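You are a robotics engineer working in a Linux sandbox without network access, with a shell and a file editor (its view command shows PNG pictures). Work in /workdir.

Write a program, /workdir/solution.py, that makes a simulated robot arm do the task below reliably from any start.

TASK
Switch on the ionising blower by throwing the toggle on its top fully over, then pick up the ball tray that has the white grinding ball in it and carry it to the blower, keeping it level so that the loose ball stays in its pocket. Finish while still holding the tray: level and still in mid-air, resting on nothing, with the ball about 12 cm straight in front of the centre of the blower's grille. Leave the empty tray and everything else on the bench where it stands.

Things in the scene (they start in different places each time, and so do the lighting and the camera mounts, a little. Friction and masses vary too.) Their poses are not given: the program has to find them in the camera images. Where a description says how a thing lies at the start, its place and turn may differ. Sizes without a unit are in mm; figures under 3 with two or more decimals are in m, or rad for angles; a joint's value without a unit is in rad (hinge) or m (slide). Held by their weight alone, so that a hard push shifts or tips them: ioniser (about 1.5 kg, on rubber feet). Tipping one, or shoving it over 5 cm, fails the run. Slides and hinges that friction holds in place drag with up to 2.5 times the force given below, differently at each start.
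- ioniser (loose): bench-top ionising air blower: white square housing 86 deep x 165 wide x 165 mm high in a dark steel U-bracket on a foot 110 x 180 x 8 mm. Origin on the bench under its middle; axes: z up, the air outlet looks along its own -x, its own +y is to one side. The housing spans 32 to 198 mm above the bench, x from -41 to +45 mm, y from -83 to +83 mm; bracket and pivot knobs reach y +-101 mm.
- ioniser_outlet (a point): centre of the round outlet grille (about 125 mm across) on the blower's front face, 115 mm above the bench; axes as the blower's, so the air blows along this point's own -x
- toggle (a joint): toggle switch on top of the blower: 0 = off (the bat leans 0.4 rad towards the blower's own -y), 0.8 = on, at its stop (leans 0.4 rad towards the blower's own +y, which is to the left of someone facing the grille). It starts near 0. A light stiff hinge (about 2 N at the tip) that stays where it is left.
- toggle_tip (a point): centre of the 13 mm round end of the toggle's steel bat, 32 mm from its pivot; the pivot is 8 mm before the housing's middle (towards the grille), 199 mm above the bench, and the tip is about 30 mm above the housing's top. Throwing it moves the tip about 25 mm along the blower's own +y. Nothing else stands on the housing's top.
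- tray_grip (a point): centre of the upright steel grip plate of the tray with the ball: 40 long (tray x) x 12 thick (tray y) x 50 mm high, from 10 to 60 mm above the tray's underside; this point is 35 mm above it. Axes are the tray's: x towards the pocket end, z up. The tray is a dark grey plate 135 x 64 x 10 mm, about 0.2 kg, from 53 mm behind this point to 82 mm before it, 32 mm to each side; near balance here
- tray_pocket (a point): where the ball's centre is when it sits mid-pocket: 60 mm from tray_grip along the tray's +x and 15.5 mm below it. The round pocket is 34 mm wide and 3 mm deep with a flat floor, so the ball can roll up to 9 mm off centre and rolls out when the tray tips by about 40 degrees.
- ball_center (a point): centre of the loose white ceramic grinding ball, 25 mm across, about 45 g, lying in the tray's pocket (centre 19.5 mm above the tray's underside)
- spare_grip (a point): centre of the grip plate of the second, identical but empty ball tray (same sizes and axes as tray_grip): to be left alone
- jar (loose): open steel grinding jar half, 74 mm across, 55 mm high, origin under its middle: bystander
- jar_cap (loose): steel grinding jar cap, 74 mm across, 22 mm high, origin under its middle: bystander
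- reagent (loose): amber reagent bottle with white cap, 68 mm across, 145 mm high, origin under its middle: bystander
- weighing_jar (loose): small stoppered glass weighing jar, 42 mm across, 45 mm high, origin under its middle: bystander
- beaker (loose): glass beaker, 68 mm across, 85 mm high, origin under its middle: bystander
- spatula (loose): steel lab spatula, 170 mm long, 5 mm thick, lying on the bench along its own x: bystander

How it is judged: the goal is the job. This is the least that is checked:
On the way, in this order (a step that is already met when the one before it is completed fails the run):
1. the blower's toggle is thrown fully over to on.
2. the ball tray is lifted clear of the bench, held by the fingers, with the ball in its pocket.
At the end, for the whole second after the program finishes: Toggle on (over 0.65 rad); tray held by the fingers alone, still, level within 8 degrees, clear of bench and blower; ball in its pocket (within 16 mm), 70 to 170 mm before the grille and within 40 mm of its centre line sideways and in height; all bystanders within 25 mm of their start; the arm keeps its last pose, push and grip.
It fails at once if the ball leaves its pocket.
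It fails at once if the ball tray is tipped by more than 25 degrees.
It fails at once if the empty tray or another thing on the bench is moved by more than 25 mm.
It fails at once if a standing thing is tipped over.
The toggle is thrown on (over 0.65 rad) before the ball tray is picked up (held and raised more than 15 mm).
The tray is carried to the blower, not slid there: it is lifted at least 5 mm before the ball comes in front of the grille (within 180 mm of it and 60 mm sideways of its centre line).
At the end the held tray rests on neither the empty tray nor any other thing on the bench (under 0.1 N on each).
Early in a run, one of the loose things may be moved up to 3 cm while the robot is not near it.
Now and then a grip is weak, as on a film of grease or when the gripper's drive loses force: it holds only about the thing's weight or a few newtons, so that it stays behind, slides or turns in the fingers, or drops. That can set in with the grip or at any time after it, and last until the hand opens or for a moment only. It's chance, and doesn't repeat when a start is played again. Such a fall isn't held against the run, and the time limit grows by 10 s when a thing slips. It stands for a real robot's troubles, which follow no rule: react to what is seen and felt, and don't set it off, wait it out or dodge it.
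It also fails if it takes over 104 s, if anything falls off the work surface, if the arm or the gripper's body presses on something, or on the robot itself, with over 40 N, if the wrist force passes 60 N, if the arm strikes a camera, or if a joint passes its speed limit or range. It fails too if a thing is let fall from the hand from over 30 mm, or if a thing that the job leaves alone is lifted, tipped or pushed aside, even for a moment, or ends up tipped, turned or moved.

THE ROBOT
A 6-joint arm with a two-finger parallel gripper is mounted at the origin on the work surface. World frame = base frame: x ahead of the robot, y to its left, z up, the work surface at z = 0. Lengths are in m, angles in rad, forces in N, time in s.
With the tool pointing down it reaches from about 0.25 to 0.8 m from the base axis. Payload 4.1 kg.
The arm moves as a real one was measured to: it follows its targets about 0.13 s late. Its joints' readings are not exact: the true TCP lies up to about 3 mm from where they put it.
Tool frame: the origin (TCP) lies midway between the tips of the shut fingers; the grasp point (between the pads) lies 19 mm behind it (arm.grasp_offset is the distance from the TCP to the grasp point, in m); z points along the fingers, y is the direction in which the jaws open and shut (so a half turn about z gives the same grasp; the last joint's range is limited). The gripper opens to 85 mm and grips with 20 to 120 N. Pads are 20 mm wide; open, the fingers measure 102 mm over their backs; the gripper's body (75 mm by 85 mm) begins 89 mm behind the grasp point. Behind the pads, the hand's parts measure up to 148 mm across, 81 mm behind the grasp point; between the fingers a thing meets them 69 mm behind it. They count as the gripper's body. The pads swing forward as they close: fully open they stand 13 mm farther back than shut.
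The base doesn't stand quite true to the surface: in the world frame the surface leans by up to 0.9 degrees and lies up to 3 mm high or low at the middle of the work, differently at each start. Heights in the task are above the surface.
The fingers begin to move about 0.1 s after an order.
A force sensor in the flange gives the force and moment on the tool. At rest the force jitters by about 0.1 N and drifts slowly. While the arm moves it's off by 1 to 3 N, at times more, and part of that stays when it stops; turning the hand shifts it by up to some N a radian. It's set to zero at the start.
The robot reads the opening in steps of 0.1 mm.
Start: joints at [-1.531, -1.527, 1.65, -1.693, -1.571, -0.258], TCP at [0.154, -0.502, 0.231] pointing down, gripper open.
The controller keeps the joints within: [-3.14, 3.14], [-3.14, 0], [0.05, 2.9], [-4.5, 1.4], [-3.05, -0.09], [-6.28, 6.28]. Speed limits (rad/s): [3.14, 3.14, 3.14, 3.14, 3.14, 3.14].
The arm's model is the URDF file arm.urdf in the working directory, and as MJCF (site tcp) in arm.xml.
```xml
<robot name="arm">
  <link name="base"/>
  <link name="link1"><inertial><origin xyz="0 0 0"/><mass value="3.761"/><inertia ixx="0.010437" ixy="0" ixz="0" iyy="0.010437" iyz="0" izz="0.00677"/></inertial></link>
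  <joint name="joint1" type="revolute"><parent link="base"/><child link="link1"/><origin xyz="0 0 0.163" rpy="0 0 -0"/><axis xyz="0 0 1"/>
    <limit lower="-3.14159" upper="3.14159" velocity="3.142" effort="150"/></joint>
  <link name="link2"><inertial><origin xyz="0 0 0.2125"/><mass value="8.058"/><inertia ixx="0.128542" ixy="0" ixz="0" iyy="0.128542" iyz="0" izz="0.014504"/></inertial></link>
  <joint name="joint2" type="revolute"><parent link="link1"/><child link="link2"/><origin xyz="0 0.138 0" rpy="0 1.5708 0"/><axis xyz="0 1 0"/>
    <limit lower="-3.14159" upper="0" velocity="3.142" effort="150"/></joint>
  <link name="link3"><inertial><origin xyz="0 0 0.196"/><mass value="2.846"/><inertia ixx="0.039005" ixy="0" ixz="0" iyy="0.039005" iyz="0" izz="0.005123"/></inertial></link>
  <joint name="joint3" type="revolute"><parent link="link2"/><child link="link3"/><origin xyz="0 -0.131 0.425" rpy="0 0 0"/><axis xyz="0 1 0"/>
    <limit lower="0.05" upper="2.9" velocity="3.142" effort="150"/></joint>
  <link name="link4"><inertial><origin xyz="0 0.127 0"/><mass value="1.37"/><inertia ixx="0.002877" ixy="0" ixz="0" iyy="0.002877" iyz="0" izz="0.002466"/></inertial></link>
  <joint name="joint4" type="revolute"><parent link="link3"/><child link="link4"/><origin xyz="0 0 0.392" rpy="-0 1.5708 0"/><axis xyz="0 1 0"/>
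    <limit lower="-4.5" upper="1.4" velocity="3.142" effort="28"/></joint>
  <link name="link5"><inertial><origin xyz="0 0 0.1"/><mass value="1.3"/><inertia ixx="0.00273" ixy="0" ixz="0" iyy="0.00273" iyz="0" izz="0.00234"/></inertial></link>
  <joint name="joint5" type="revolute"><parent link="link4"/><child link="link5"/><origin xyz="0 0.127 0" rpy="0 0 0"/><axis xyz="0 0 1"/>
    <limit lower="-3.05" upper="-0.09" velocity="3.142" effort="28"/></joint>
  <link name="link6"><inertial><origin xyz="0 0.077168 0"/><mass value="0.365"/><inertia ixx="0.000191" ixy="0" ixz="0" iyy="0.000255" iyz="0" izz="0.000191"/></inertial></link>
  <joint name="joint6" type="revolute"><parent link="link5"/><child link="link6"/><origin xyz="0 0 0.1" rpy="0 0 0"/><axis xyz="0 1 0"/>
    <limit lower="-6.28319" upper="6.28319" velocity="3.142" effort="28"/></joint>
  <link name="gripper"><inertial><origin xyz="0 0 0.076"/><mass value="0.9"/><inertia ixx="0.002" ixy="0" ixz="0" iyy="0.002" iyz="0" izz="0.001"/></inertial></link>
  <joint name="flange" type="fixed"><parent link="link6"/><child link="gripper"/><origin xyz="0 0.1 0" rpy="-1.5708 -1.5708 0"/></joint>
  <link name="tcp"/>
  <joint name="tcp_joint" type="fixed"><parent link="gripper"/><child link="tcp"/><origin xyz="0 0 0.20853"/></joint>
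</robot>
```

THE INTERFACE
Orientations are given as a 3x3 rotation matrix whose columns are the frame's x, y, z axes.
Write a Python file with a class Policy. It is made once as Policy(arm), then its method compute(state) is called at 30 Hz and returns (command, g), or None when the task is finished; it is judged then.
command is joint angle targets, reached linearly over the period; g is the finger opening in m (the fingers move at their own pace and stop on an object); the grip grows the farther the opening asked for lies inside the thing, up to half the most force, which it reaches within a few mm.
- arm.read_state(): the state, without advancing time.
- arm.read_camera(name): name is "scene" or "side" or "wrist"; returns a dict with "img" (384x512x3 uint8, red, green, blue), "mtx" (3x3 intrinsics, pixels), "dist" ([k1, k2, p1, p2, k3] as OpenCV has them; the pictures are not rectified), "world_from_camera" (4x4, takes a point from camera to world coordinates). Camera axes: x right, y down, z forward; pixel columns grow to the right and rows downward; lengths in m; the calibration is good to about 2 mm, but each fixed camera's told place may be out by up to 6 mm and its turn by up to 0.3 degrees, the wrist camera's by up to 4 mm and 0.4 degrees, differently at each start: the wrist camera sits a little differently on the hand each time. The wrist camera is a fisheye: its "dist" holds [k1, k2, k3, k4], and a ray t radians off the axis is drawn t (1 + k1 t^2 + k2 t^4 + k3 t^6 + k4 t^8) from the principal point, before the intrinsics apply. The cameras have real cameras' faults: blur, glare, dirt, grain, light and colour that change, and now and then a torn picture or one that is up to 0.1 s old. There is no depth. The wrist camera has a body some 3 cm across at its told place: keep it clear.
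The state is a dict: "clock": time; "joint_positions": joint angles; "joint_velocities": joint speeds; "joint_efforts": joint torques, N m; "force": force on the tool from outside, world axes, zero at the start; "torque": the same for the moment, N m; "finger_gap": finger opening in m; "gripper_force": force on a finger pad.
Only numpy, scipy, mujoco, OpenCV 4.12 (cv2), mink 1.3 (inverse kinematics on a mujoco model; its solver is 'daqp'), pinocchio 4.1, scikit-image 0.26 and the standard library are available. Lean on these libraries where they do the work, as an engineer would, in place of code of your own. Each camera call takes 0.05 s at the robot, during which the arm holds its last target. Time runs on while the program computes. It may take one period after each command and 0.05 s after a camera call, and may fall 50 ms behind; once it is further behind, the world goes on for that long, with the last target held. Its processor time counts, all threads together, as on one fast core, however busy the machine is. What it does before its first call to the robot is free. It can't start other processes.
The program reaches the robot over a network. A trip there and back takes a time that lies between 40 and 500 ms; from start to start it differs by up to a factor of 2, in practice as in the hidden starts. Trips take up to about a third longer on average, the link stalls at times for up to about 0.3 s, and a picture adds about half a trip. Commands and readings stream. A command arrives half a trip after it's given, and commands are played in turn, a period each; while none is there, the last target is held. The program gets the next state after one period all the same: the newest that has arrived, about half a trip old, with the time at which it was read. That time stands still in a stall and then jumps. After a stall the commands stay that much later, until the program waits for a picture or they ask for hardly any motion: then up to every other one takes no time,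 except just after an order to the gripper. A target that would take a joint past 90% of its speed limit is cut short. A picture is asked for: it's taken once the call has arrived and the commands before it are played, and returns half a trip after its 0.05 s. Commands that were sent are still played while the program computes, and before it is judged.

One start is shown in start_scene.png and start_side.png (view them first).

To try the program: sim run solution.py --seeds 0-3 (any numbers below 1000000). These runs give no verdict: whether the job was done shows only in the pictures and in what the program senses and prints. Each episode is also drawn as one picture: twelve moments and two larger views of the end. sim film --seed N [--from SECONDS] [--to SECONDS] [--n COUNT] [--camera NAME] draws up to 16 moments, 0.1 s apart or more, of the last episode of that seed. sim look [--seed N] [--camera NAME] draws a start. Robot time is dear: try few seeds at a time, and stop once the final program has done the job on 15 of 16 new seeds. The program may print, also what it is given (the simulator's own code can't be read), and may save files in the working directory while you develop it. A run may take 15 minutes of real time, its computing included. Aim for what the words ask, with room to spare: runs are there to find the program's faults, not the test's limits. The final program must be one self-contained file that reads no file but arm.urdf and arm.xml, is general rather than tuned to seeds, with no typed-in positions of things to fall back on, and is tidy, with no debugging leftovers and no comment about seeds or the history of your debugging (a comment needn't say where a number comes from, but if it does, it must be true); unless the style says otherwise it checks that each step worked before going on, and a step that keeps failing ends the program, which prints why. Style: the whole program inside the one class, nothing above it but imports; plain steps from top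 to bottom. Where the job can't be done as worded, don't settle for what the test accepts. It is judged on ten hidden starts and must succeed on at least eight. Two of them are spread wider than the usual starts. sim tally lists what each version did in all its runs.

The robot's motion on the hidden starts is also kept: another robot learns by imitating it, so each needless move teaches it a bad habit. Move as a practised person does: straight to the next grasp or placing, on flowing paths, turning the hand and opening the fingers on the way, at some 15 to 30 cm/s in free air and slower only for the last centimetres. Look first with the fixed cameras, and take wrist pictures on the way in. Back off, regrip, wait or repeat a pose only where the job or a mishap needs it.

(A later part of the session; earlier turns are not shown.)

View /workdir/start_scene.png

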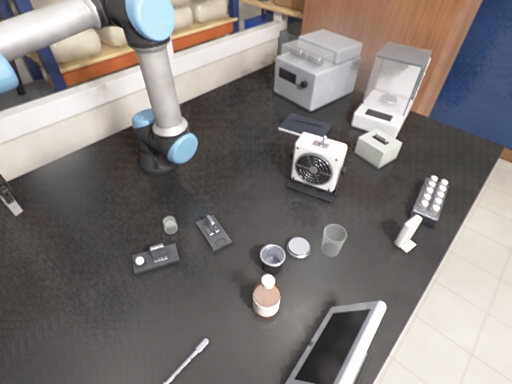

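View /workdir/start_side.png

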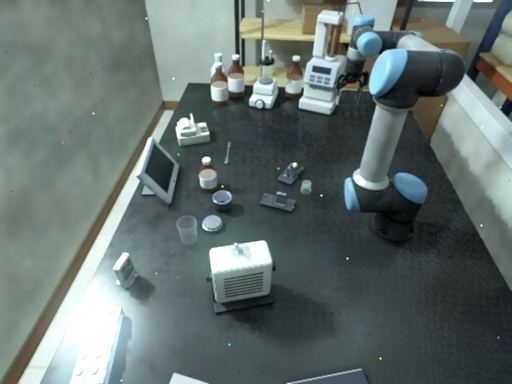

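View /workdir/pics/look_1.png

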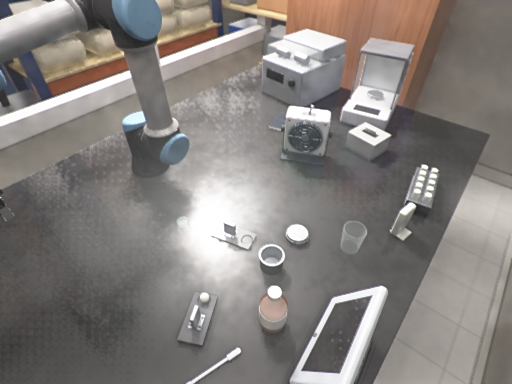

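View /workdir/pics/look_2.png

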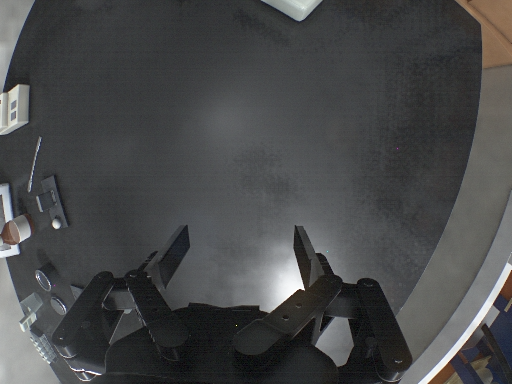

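```bash
cd /workdir; mkdir -p data dev; cat > dev/cap.py <<'E'
import numpy as np, pickle, time, os
class Policy:
    def __init__(s, arm):
        s.arm=arm
    def compute(s, st):
        d={'state':st,'go':s.arm.grasp_offset}
        for k in range(2):
          for n in ('scene','side','wrist'):
            d[n+str(k)]=s.arm.read_camera(n)
            print(n, s.arm.read_state()['clock'])
        print(st)
        for n in ('scene','side','wrist'): print({k:v for k,v in d[n+'0'].items() if k!='img'})
        pickle.dump(d,open('data/cap_%d.pkl'%time.time_ns(),'wb'))
        return None
E
time sim run dev/cap.py --seeds 0-0; ls data
```

```text
seed 0: ran (3.58 s)
  peaks (forces smoothed over 0.04 s; joint_speed as a share of its limit): {'wrist_N': 0.02, 'joint_speed': 0.0}
  printed:
    scene 0.25
    side 0.65
    wrist 1.0083
    scene 1.3833
    side 1.7667
    wrist 2.175
    {'clock': 0.0, 'joint_positions': array([-1.531104, -1.527096,  1.649604, -1.6932  , -1.5708  , -0.258108]), 'joint_velocities': array([ 0.00088245, -0.00054674, -0.00173195, -0.00121096, -0.0007074 ,
           -0.0004961 ]), 'joint_efforts': array([-1.25276974e-01, -2.46001387e+01, -2.30021473e+01, -2.53591932e+00,
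           -1.17502188e-02,  1.54023844e-03]), 'force': array([0., 0., 0.]), 'torque': array([-2.98052229e-05, -4.19369008e-04,  2.53680674e-04]), 'gripper_force': 0.0, 'finger_gap': 0.085442}
    {'mtx': array([[313.264,   0.   , 255.836],
           [  0.   , 312.904, 190.708],
           [  0.   ,   0.   ,   1.   ]]), 'dist': array([-0.05389,  0.05909, -0.00084,  0.00067, -0.01916]), 'world_from_camera': array([[ 0.76317888,  0.46283768, -0.45093156,  0.94702368],
           [ 0.64615532, -0.53966771,  0.53966848, -0.48810418],
           [ 0.0064257 , -0.70323542, -0.71092803,  0.82254922],
           [ 0.        ,  0.        ,  0.        ,  1.        ]])}
    {'mtx': array([[338.624,   0.   , 255.5  ],
           [  0.   , 338.624, 191.5  ],
           [  0.   ,   0.   ,   1.   ]]), 'dist': array([-0.05,  0.06,  0.  ,  0.  ,  0.  ]), 'world_from_camera': array([[-0.99436232, -0.08145943,  0.06788183,  0.45437219],
           [-0.10491167,  0.66282832, -0.7413853 ,  0.8627245 ],
           [ 0.01539883, -0.7443272 , -0.66763754,  0.91741454],
           [ 0.        ,  0.        ,  0.        ,  1.        ]])}
    {'mtx': array([[240.3232,   0.    , 260.1208],
           [  0.    , 240.4128, 197.1768],
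           [  0.    ,   0.    ,   1.    ]]), 'dist': array([-0.02517,  0.00395, -0.00415,  0.00069]), 'world_from_camera': array([[-9.56155989e-01, -2.82815893e-01, -7.60322038e-02,
             1.63803213e-01],
           [-2.92857814e-01,  9.23512390e-01,  2.47707824e-01,
            -5.80208828e-01],
           [ 1.60973001e-04,  2.59113944e-01, -9.65846747e-01,
             4.22440989e-01],
           [ 0.00000000e+00,  0.00000000e+00,  0.00000000e+00,
             1.00000000e+00]])}
1 run
cap_1799213589725416853.pkl

real	0m5.500s
user	0m0.025s
sys	0m0.004s
```

```bash
cd /workdir; sed -i '/print/d' dev/cap.py; time sim run dev/cap.py --seeds 1-23 | tail -3; ls data | wc -l
cat > dev/common.py <<'E'
import numpy as np, pickle, glob, cv2
def load(): return [pickle.load(open(f,'rb')) for f in sorted(glob.glob('/workdir/data/cap_*.pkl'))]
def save(name, ims, cols):
    ims=list(ims)
    while len(ims)%cols: ims.append(np.zeros_like(ims[0]))
    cv2.imwrite('/workdir/pics/'+name, np.vstack([np.hstack(ims[i:i+cols]) for i in range(0,len(ims),cols)])[...,::-1])
E
cd dev; python -c "
from common import *
D=load()
for c in ('scene','side'):
  for k in (0,1): save(f'{c}{k}.png',[d[c+'0']['img'] for d in D[12*k:12*k+12]],4)
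for d in D: print(d['state']['joint_positions'].round(2), d['scene0']['world_from_camera'][:3,3].round(2), d['side0']['world_from_camera'][:3,3].round(2), d['go'])
"
```

```text
seed 23: ran (3.29 s)
  peaks (forces smoothed over 0.04 s; joint_speed as a share of its limit): {'wrist_N': 0.02, 'joint_speed': 0.0}
23 run
24
[-1.53 -1.53  1.65 -1.69 -1.57 -0.26] [ 0.95 -0.49  0.82] [0.45 0.86 0.92] 0.0188
[-1.53 -1.53  1.65 -1.69 -1.57 -0.26] [ 0.96 -0.48  0.81] [0.45 0.88 0.95] 0.0188
[-1.53 -1.53  1.65 -1.69 -1.57 -0.26] [ 0.95 -0.49  0.81] [0.42 0.89 0.91] 0.0188
[-1.53 -1.53  1.65 -1.69 -1.57 -0.26] [ 0.96 -0.5   0.78] [0.47 0.89 0.92] 0.0188
[-1.53 -1.53  1.65 -1.69 -1.57 -0.26] [ 0.97 -0.46  0.81] [0.48 0.86 0.94] 0.0188
[-1.53 -1.53  1.65 -1.69 -1.57 -0.26] [ 0.96 -0.49  0.81] [0.46 0.87 0.93] 0.0188
[-1.53 -1.53  1.65 -1.69 -1.57 -0.26] [ 0.98 -0.48  0.78] [0.47 0.87 0.95] 0.0188
[-1.53 -1.53  1.65 -1.69 -1.57 -0.26] [ 0.95 -0.5   0.8 ] [0.44 0.87 0.94] 0.0188
[-1.53 -1.53  1.65 -1.69 -1.57 -0.26] [ 0.94 -0.51  0.78] [0.43 0.85 0.94] 0.0188
[-1.53 -1.53  1.65 -1.69 -1.57 -0.26] [ 0.94 -0.46  0.81] [0.46 0.87 0.94] 0.0188
[-1.53 -1.53  1.65 -1.69 -1.57 -0.26] [ 0.96 -0.48  0.8 ] [0.48 0.88 0.95] 0.0188
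[-1.53 -1.53  1.65 -1.69 -1.57 -0.26] [ 0.95 -0.47  0.83] [0.43 0.9  0.93] 0.0188
[-1.53 -1.53  1.65 -1.69 -1.57 -0.26] [ 0.96 -0.47  0.79] [0.48 0.89 0.93] 0.0188
[-1.53 -1.53  1.65 -1.69 -1.57 -0.26] [ 0.96 -0.49  0.81] [0.44 0.87 0.92] 0.0188
[-1.53 -1.53  1.65 -1.69 -1.57 -0.26] [ 0.98 -0.48  0.81] [0.45 0.87 0.94] 0.0188
[-1.53 -1.53  1.65 -1.69 -1.57 -0.26] [ 0.95 -0.52  0.79] [0.45 0.87 0.94] 0.0188
[-1.53 -1.53  1.65 -1.69 -1.57 -0.26] [ 0.97 -0.48  0.8 ] [0.47 0.86 0.91] 0.0188
[-1.53 -1.53  1.65 -1.69 -1.57 -0.26] [ 0.96 -0.51  0.81] [0.45 0.85 0.92] 0.0188
[-1.53 -1.53  1.65 -1.69 -1.57 -0.26] [ 0.95 -0.48  0.8 ] [0.43 0.88 0.94] 0.0188
[-1.53 -1.53  1.65 -1.69 -1.57 -0.26] [ 0.97 -0.49  0.8 ] [0.44 0.86 0.94] 0.0188
[-1.53 -1.53  1.65 -1.69 -1.57 -0.26] [ 0.95 -0.49  0.84] [0.43 0.87 0.91] 0.0188
[-1.53 -1.53  1.65 -1.69 -1.57 -0.26] [ 0.96 -0.46  0.82] [0.46 0.88 0.92] 0.0188
[-1.53 -1.53  1.65 -1.69 -1.57 -0.26] [ 0.95 -0.47  0.81] [0.43 0.87 0.93] 0.0188
[-1.53 -1.53  1.65 -1.69 -1.57 -0.26] [ 0.96 -0.5   0.82] [0.46 0.89 0.92] 0.0188

real	0m36.521s
user	0m0.022s
sys	0m0.009s
```

View /workdir/pics/scene0.png

View /workdir/pics/side0.png

View /workdir/pics/scene1.png

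View /workdir/pics/side1.png

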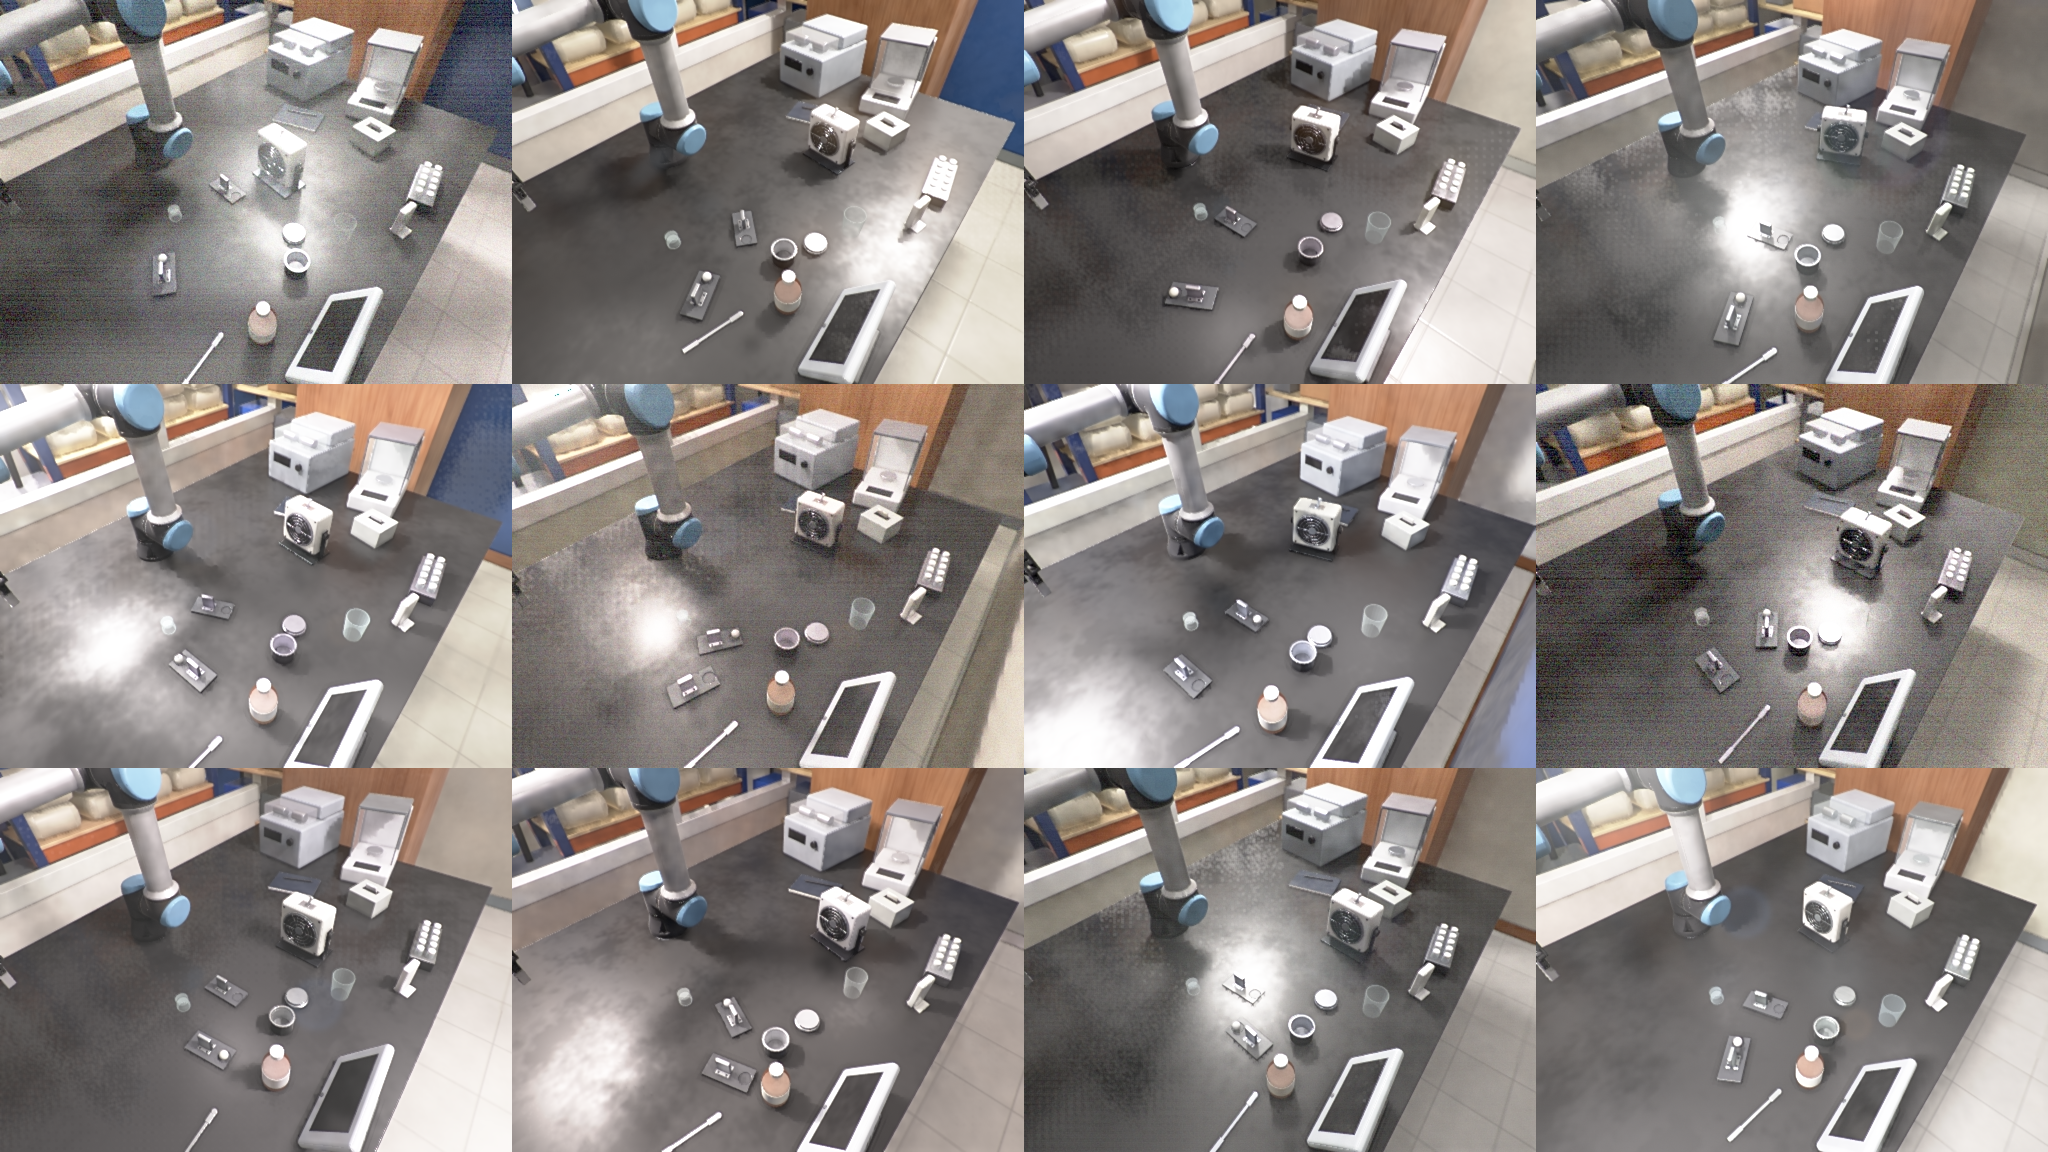

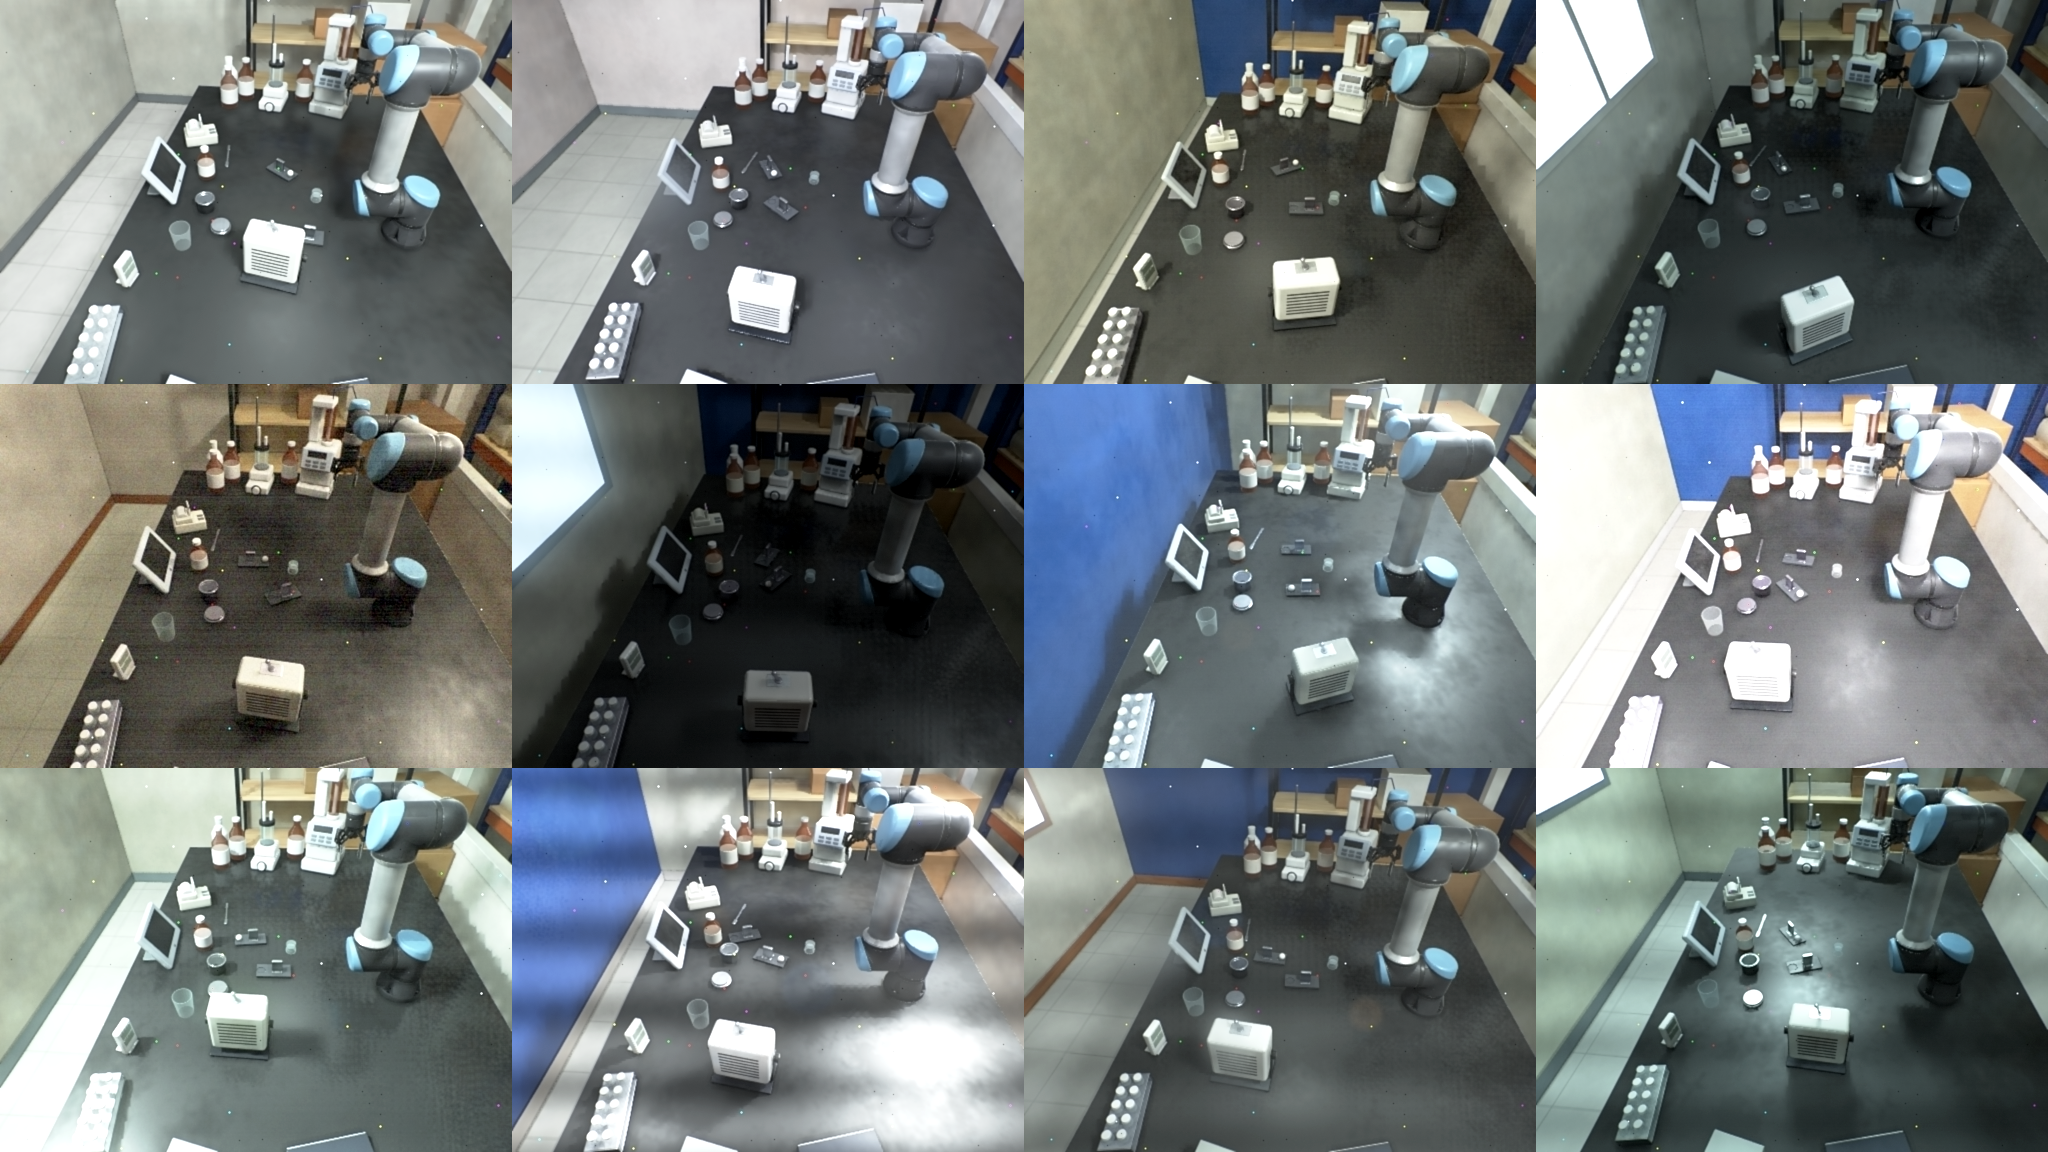

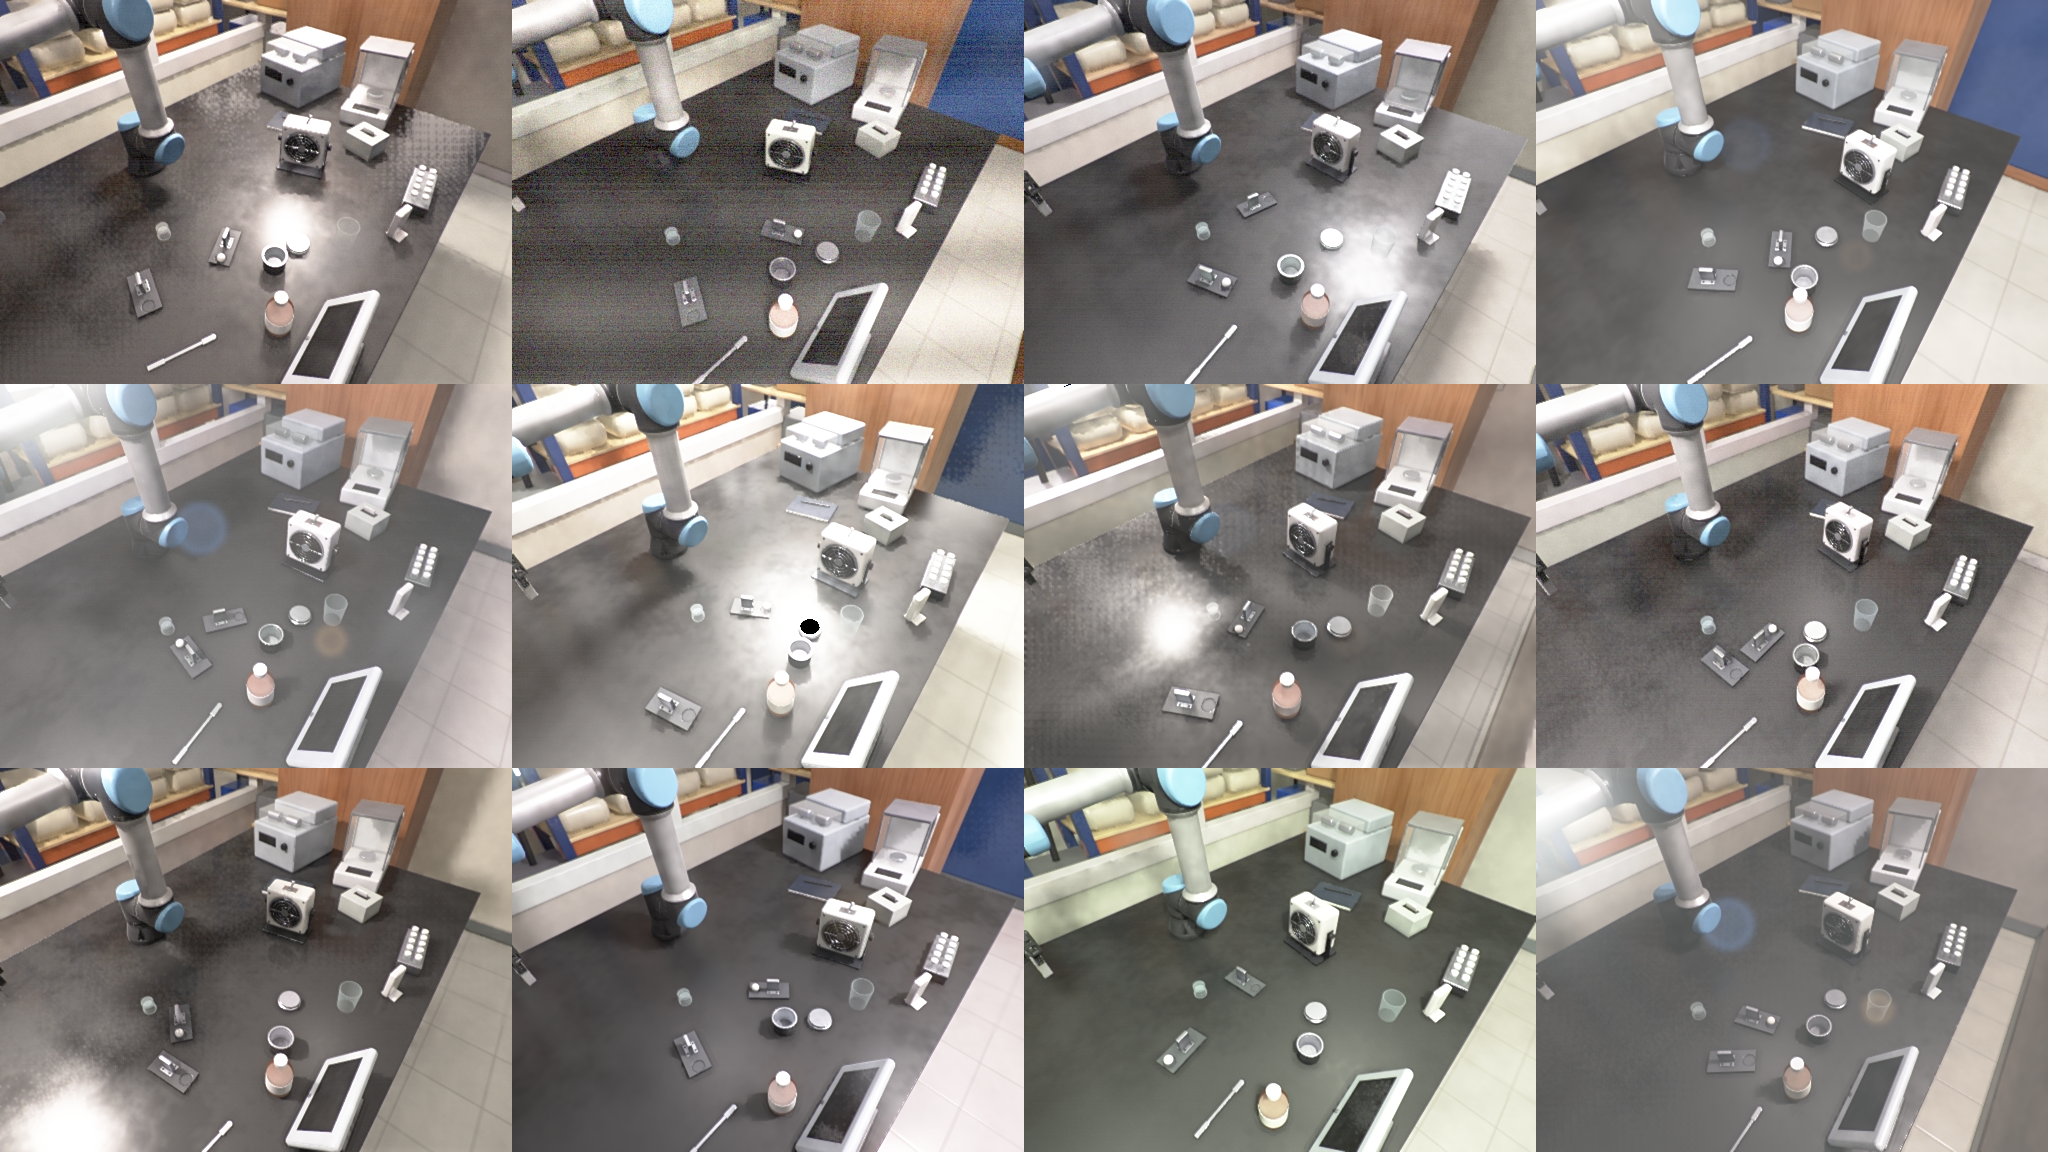

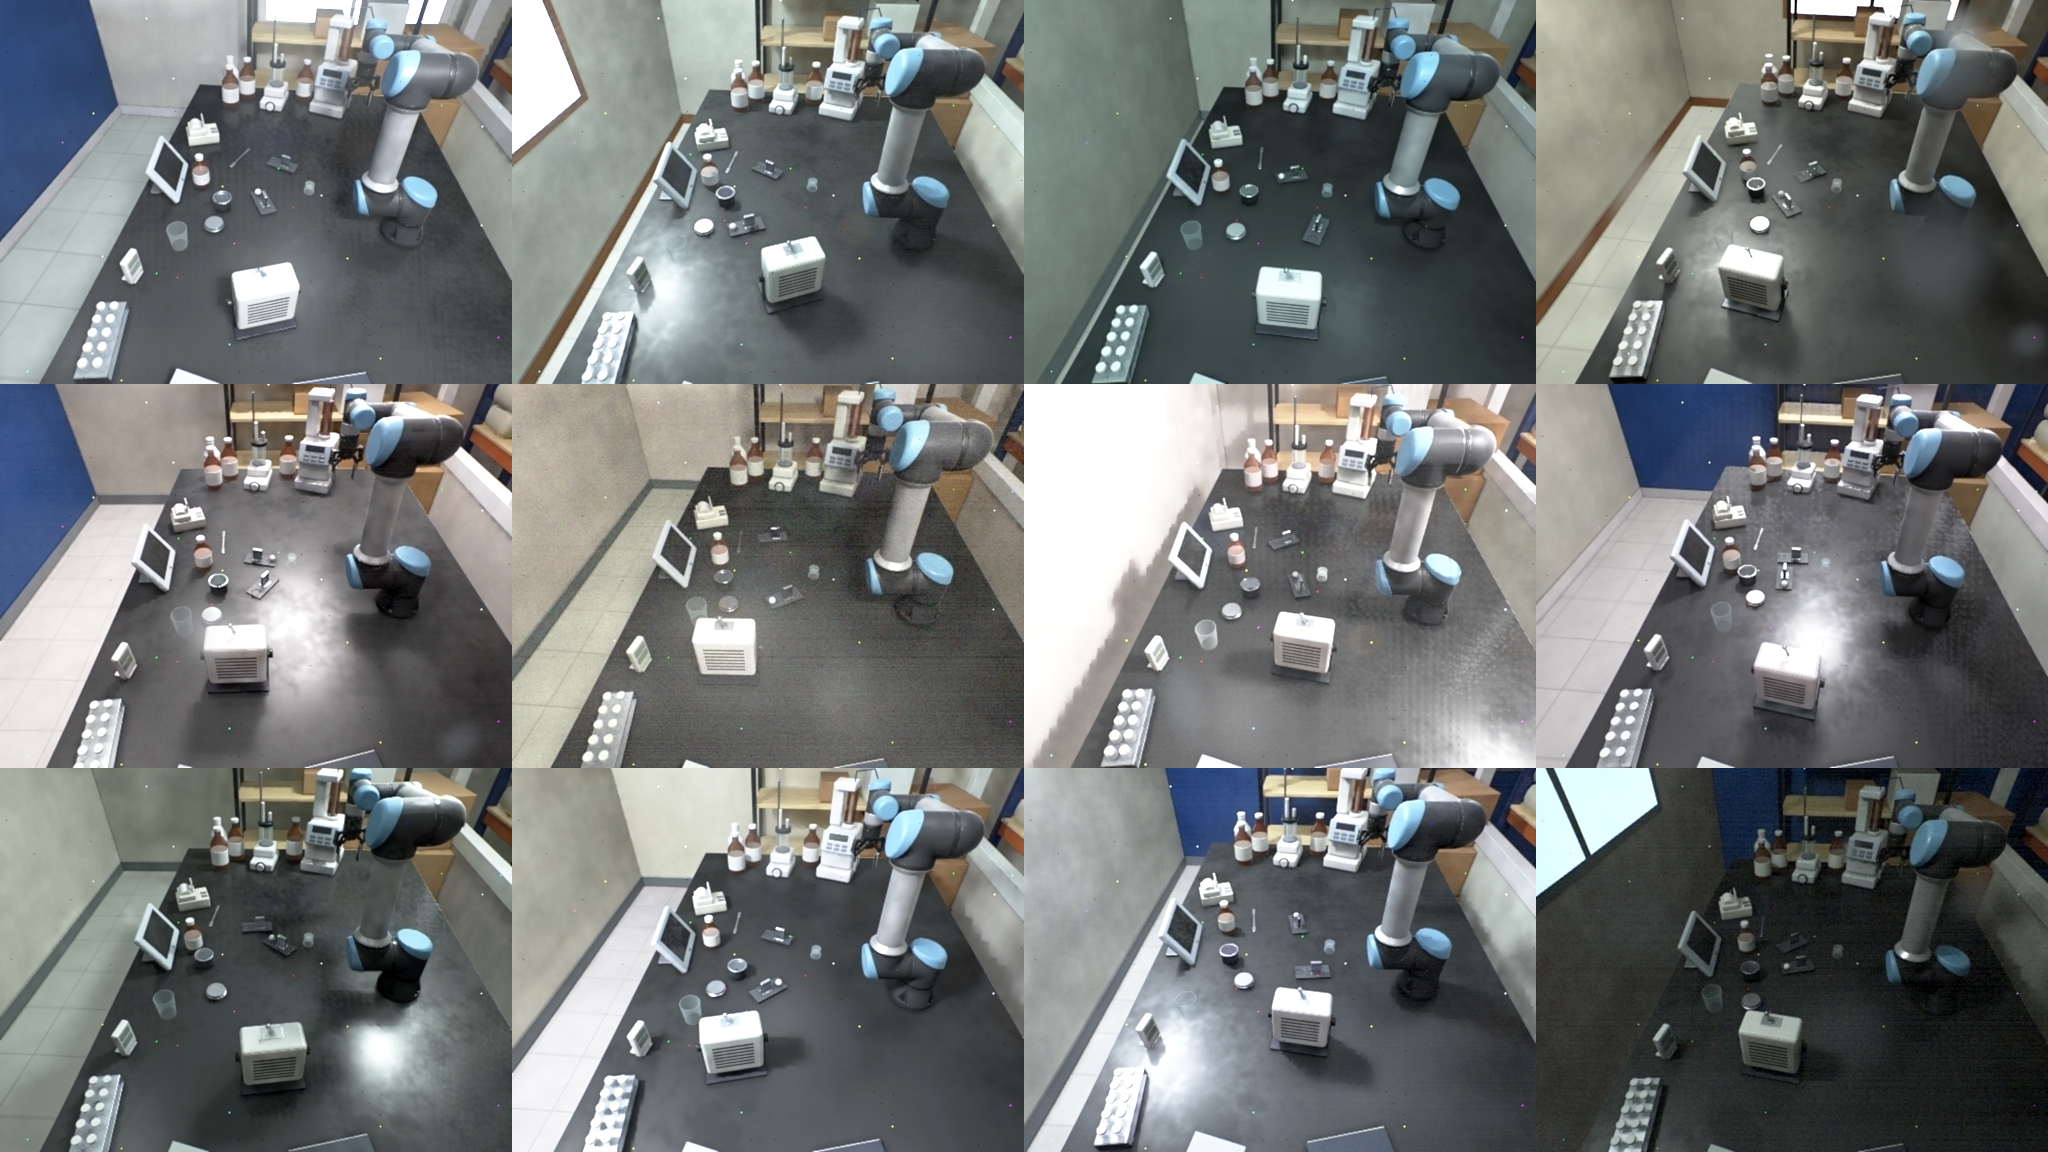

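```bash
cd /workdir/dev; cat >> common.py <<'E'
def project(cam,P):
    T=cam['world_from_camera']; p=(P-T[:3,3])@T[:3,:3]; k=cam['dist']; K=cam['mtx']
    if len(k)==4:
        r=np.hypot(p[...,0],p[...,1])+1e-9; t=np.arctan2(r,p[...,2]); t2=t*t
        s=t*(1+t2*(k[0]+t2*(k[1]+t2*(k[2]+t2*k[3]))))/r; x=p[...,0]*s; y=p[...,1]*s
    else:
        a=p[...,0]/p[...,2]; b=p[...,1]/p[...,2]; r=a*a+b*b; s=1+r*(k[0]+r*(k[1]+r*k[4]))
        x=a*s+2*k[2]*a*b+k[3]*(r+2*a*a); y=b*s+k[2]*(r+2*b*b)+2*k[3]*a*b
    return np.stack([K[0,0]*x+K[0,2],K[1,1]*y+K[1,2]],-1)
def top(cam,z,x0,x1,y0,y1,res):
    X,Y=np.meshgrid(np.arange(x0,x1,res),np.arange(y1,y0,-res))
    uv=project(cam,np.stack([X,Y,X*0+z],-1)).astype('f4')
    return cv2.remap(cam['img'],uv[...,0],uv[...,1],cv2.INTER_CUBIC)
E
python -c "
from common import *
D=load()
save('top.png',[top(d[c+'0'],0.01,0.1,0.9,-0.55,0.55,0.002) for c in ('scene','side') for d in D[1:6]],5)
save('zoom.png',[cv2.resize(D[i]['scene0']['img'][90:200,250:370],None,fx=4,fy=4,interpolation=cv2.INTER_CUBIC) for i in (2,4,6,8)]+[cv2.resize(D[i]['side0']['img'][240:350,200:320],None,fx=4,fy=4,interpolation=cv2.INTER_CUBIC) for i in (2,4,6,8)]+[cv2.resize(D[i]['scene0']['img'][205:315,130:250],None,fx=4,fy=4,interpolation=cv2.INTER_CUBIC) for i in (2,4,6,8)],4)
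"
```

View /workdir/pics/top.png

View /workdir/pics/zoom.png

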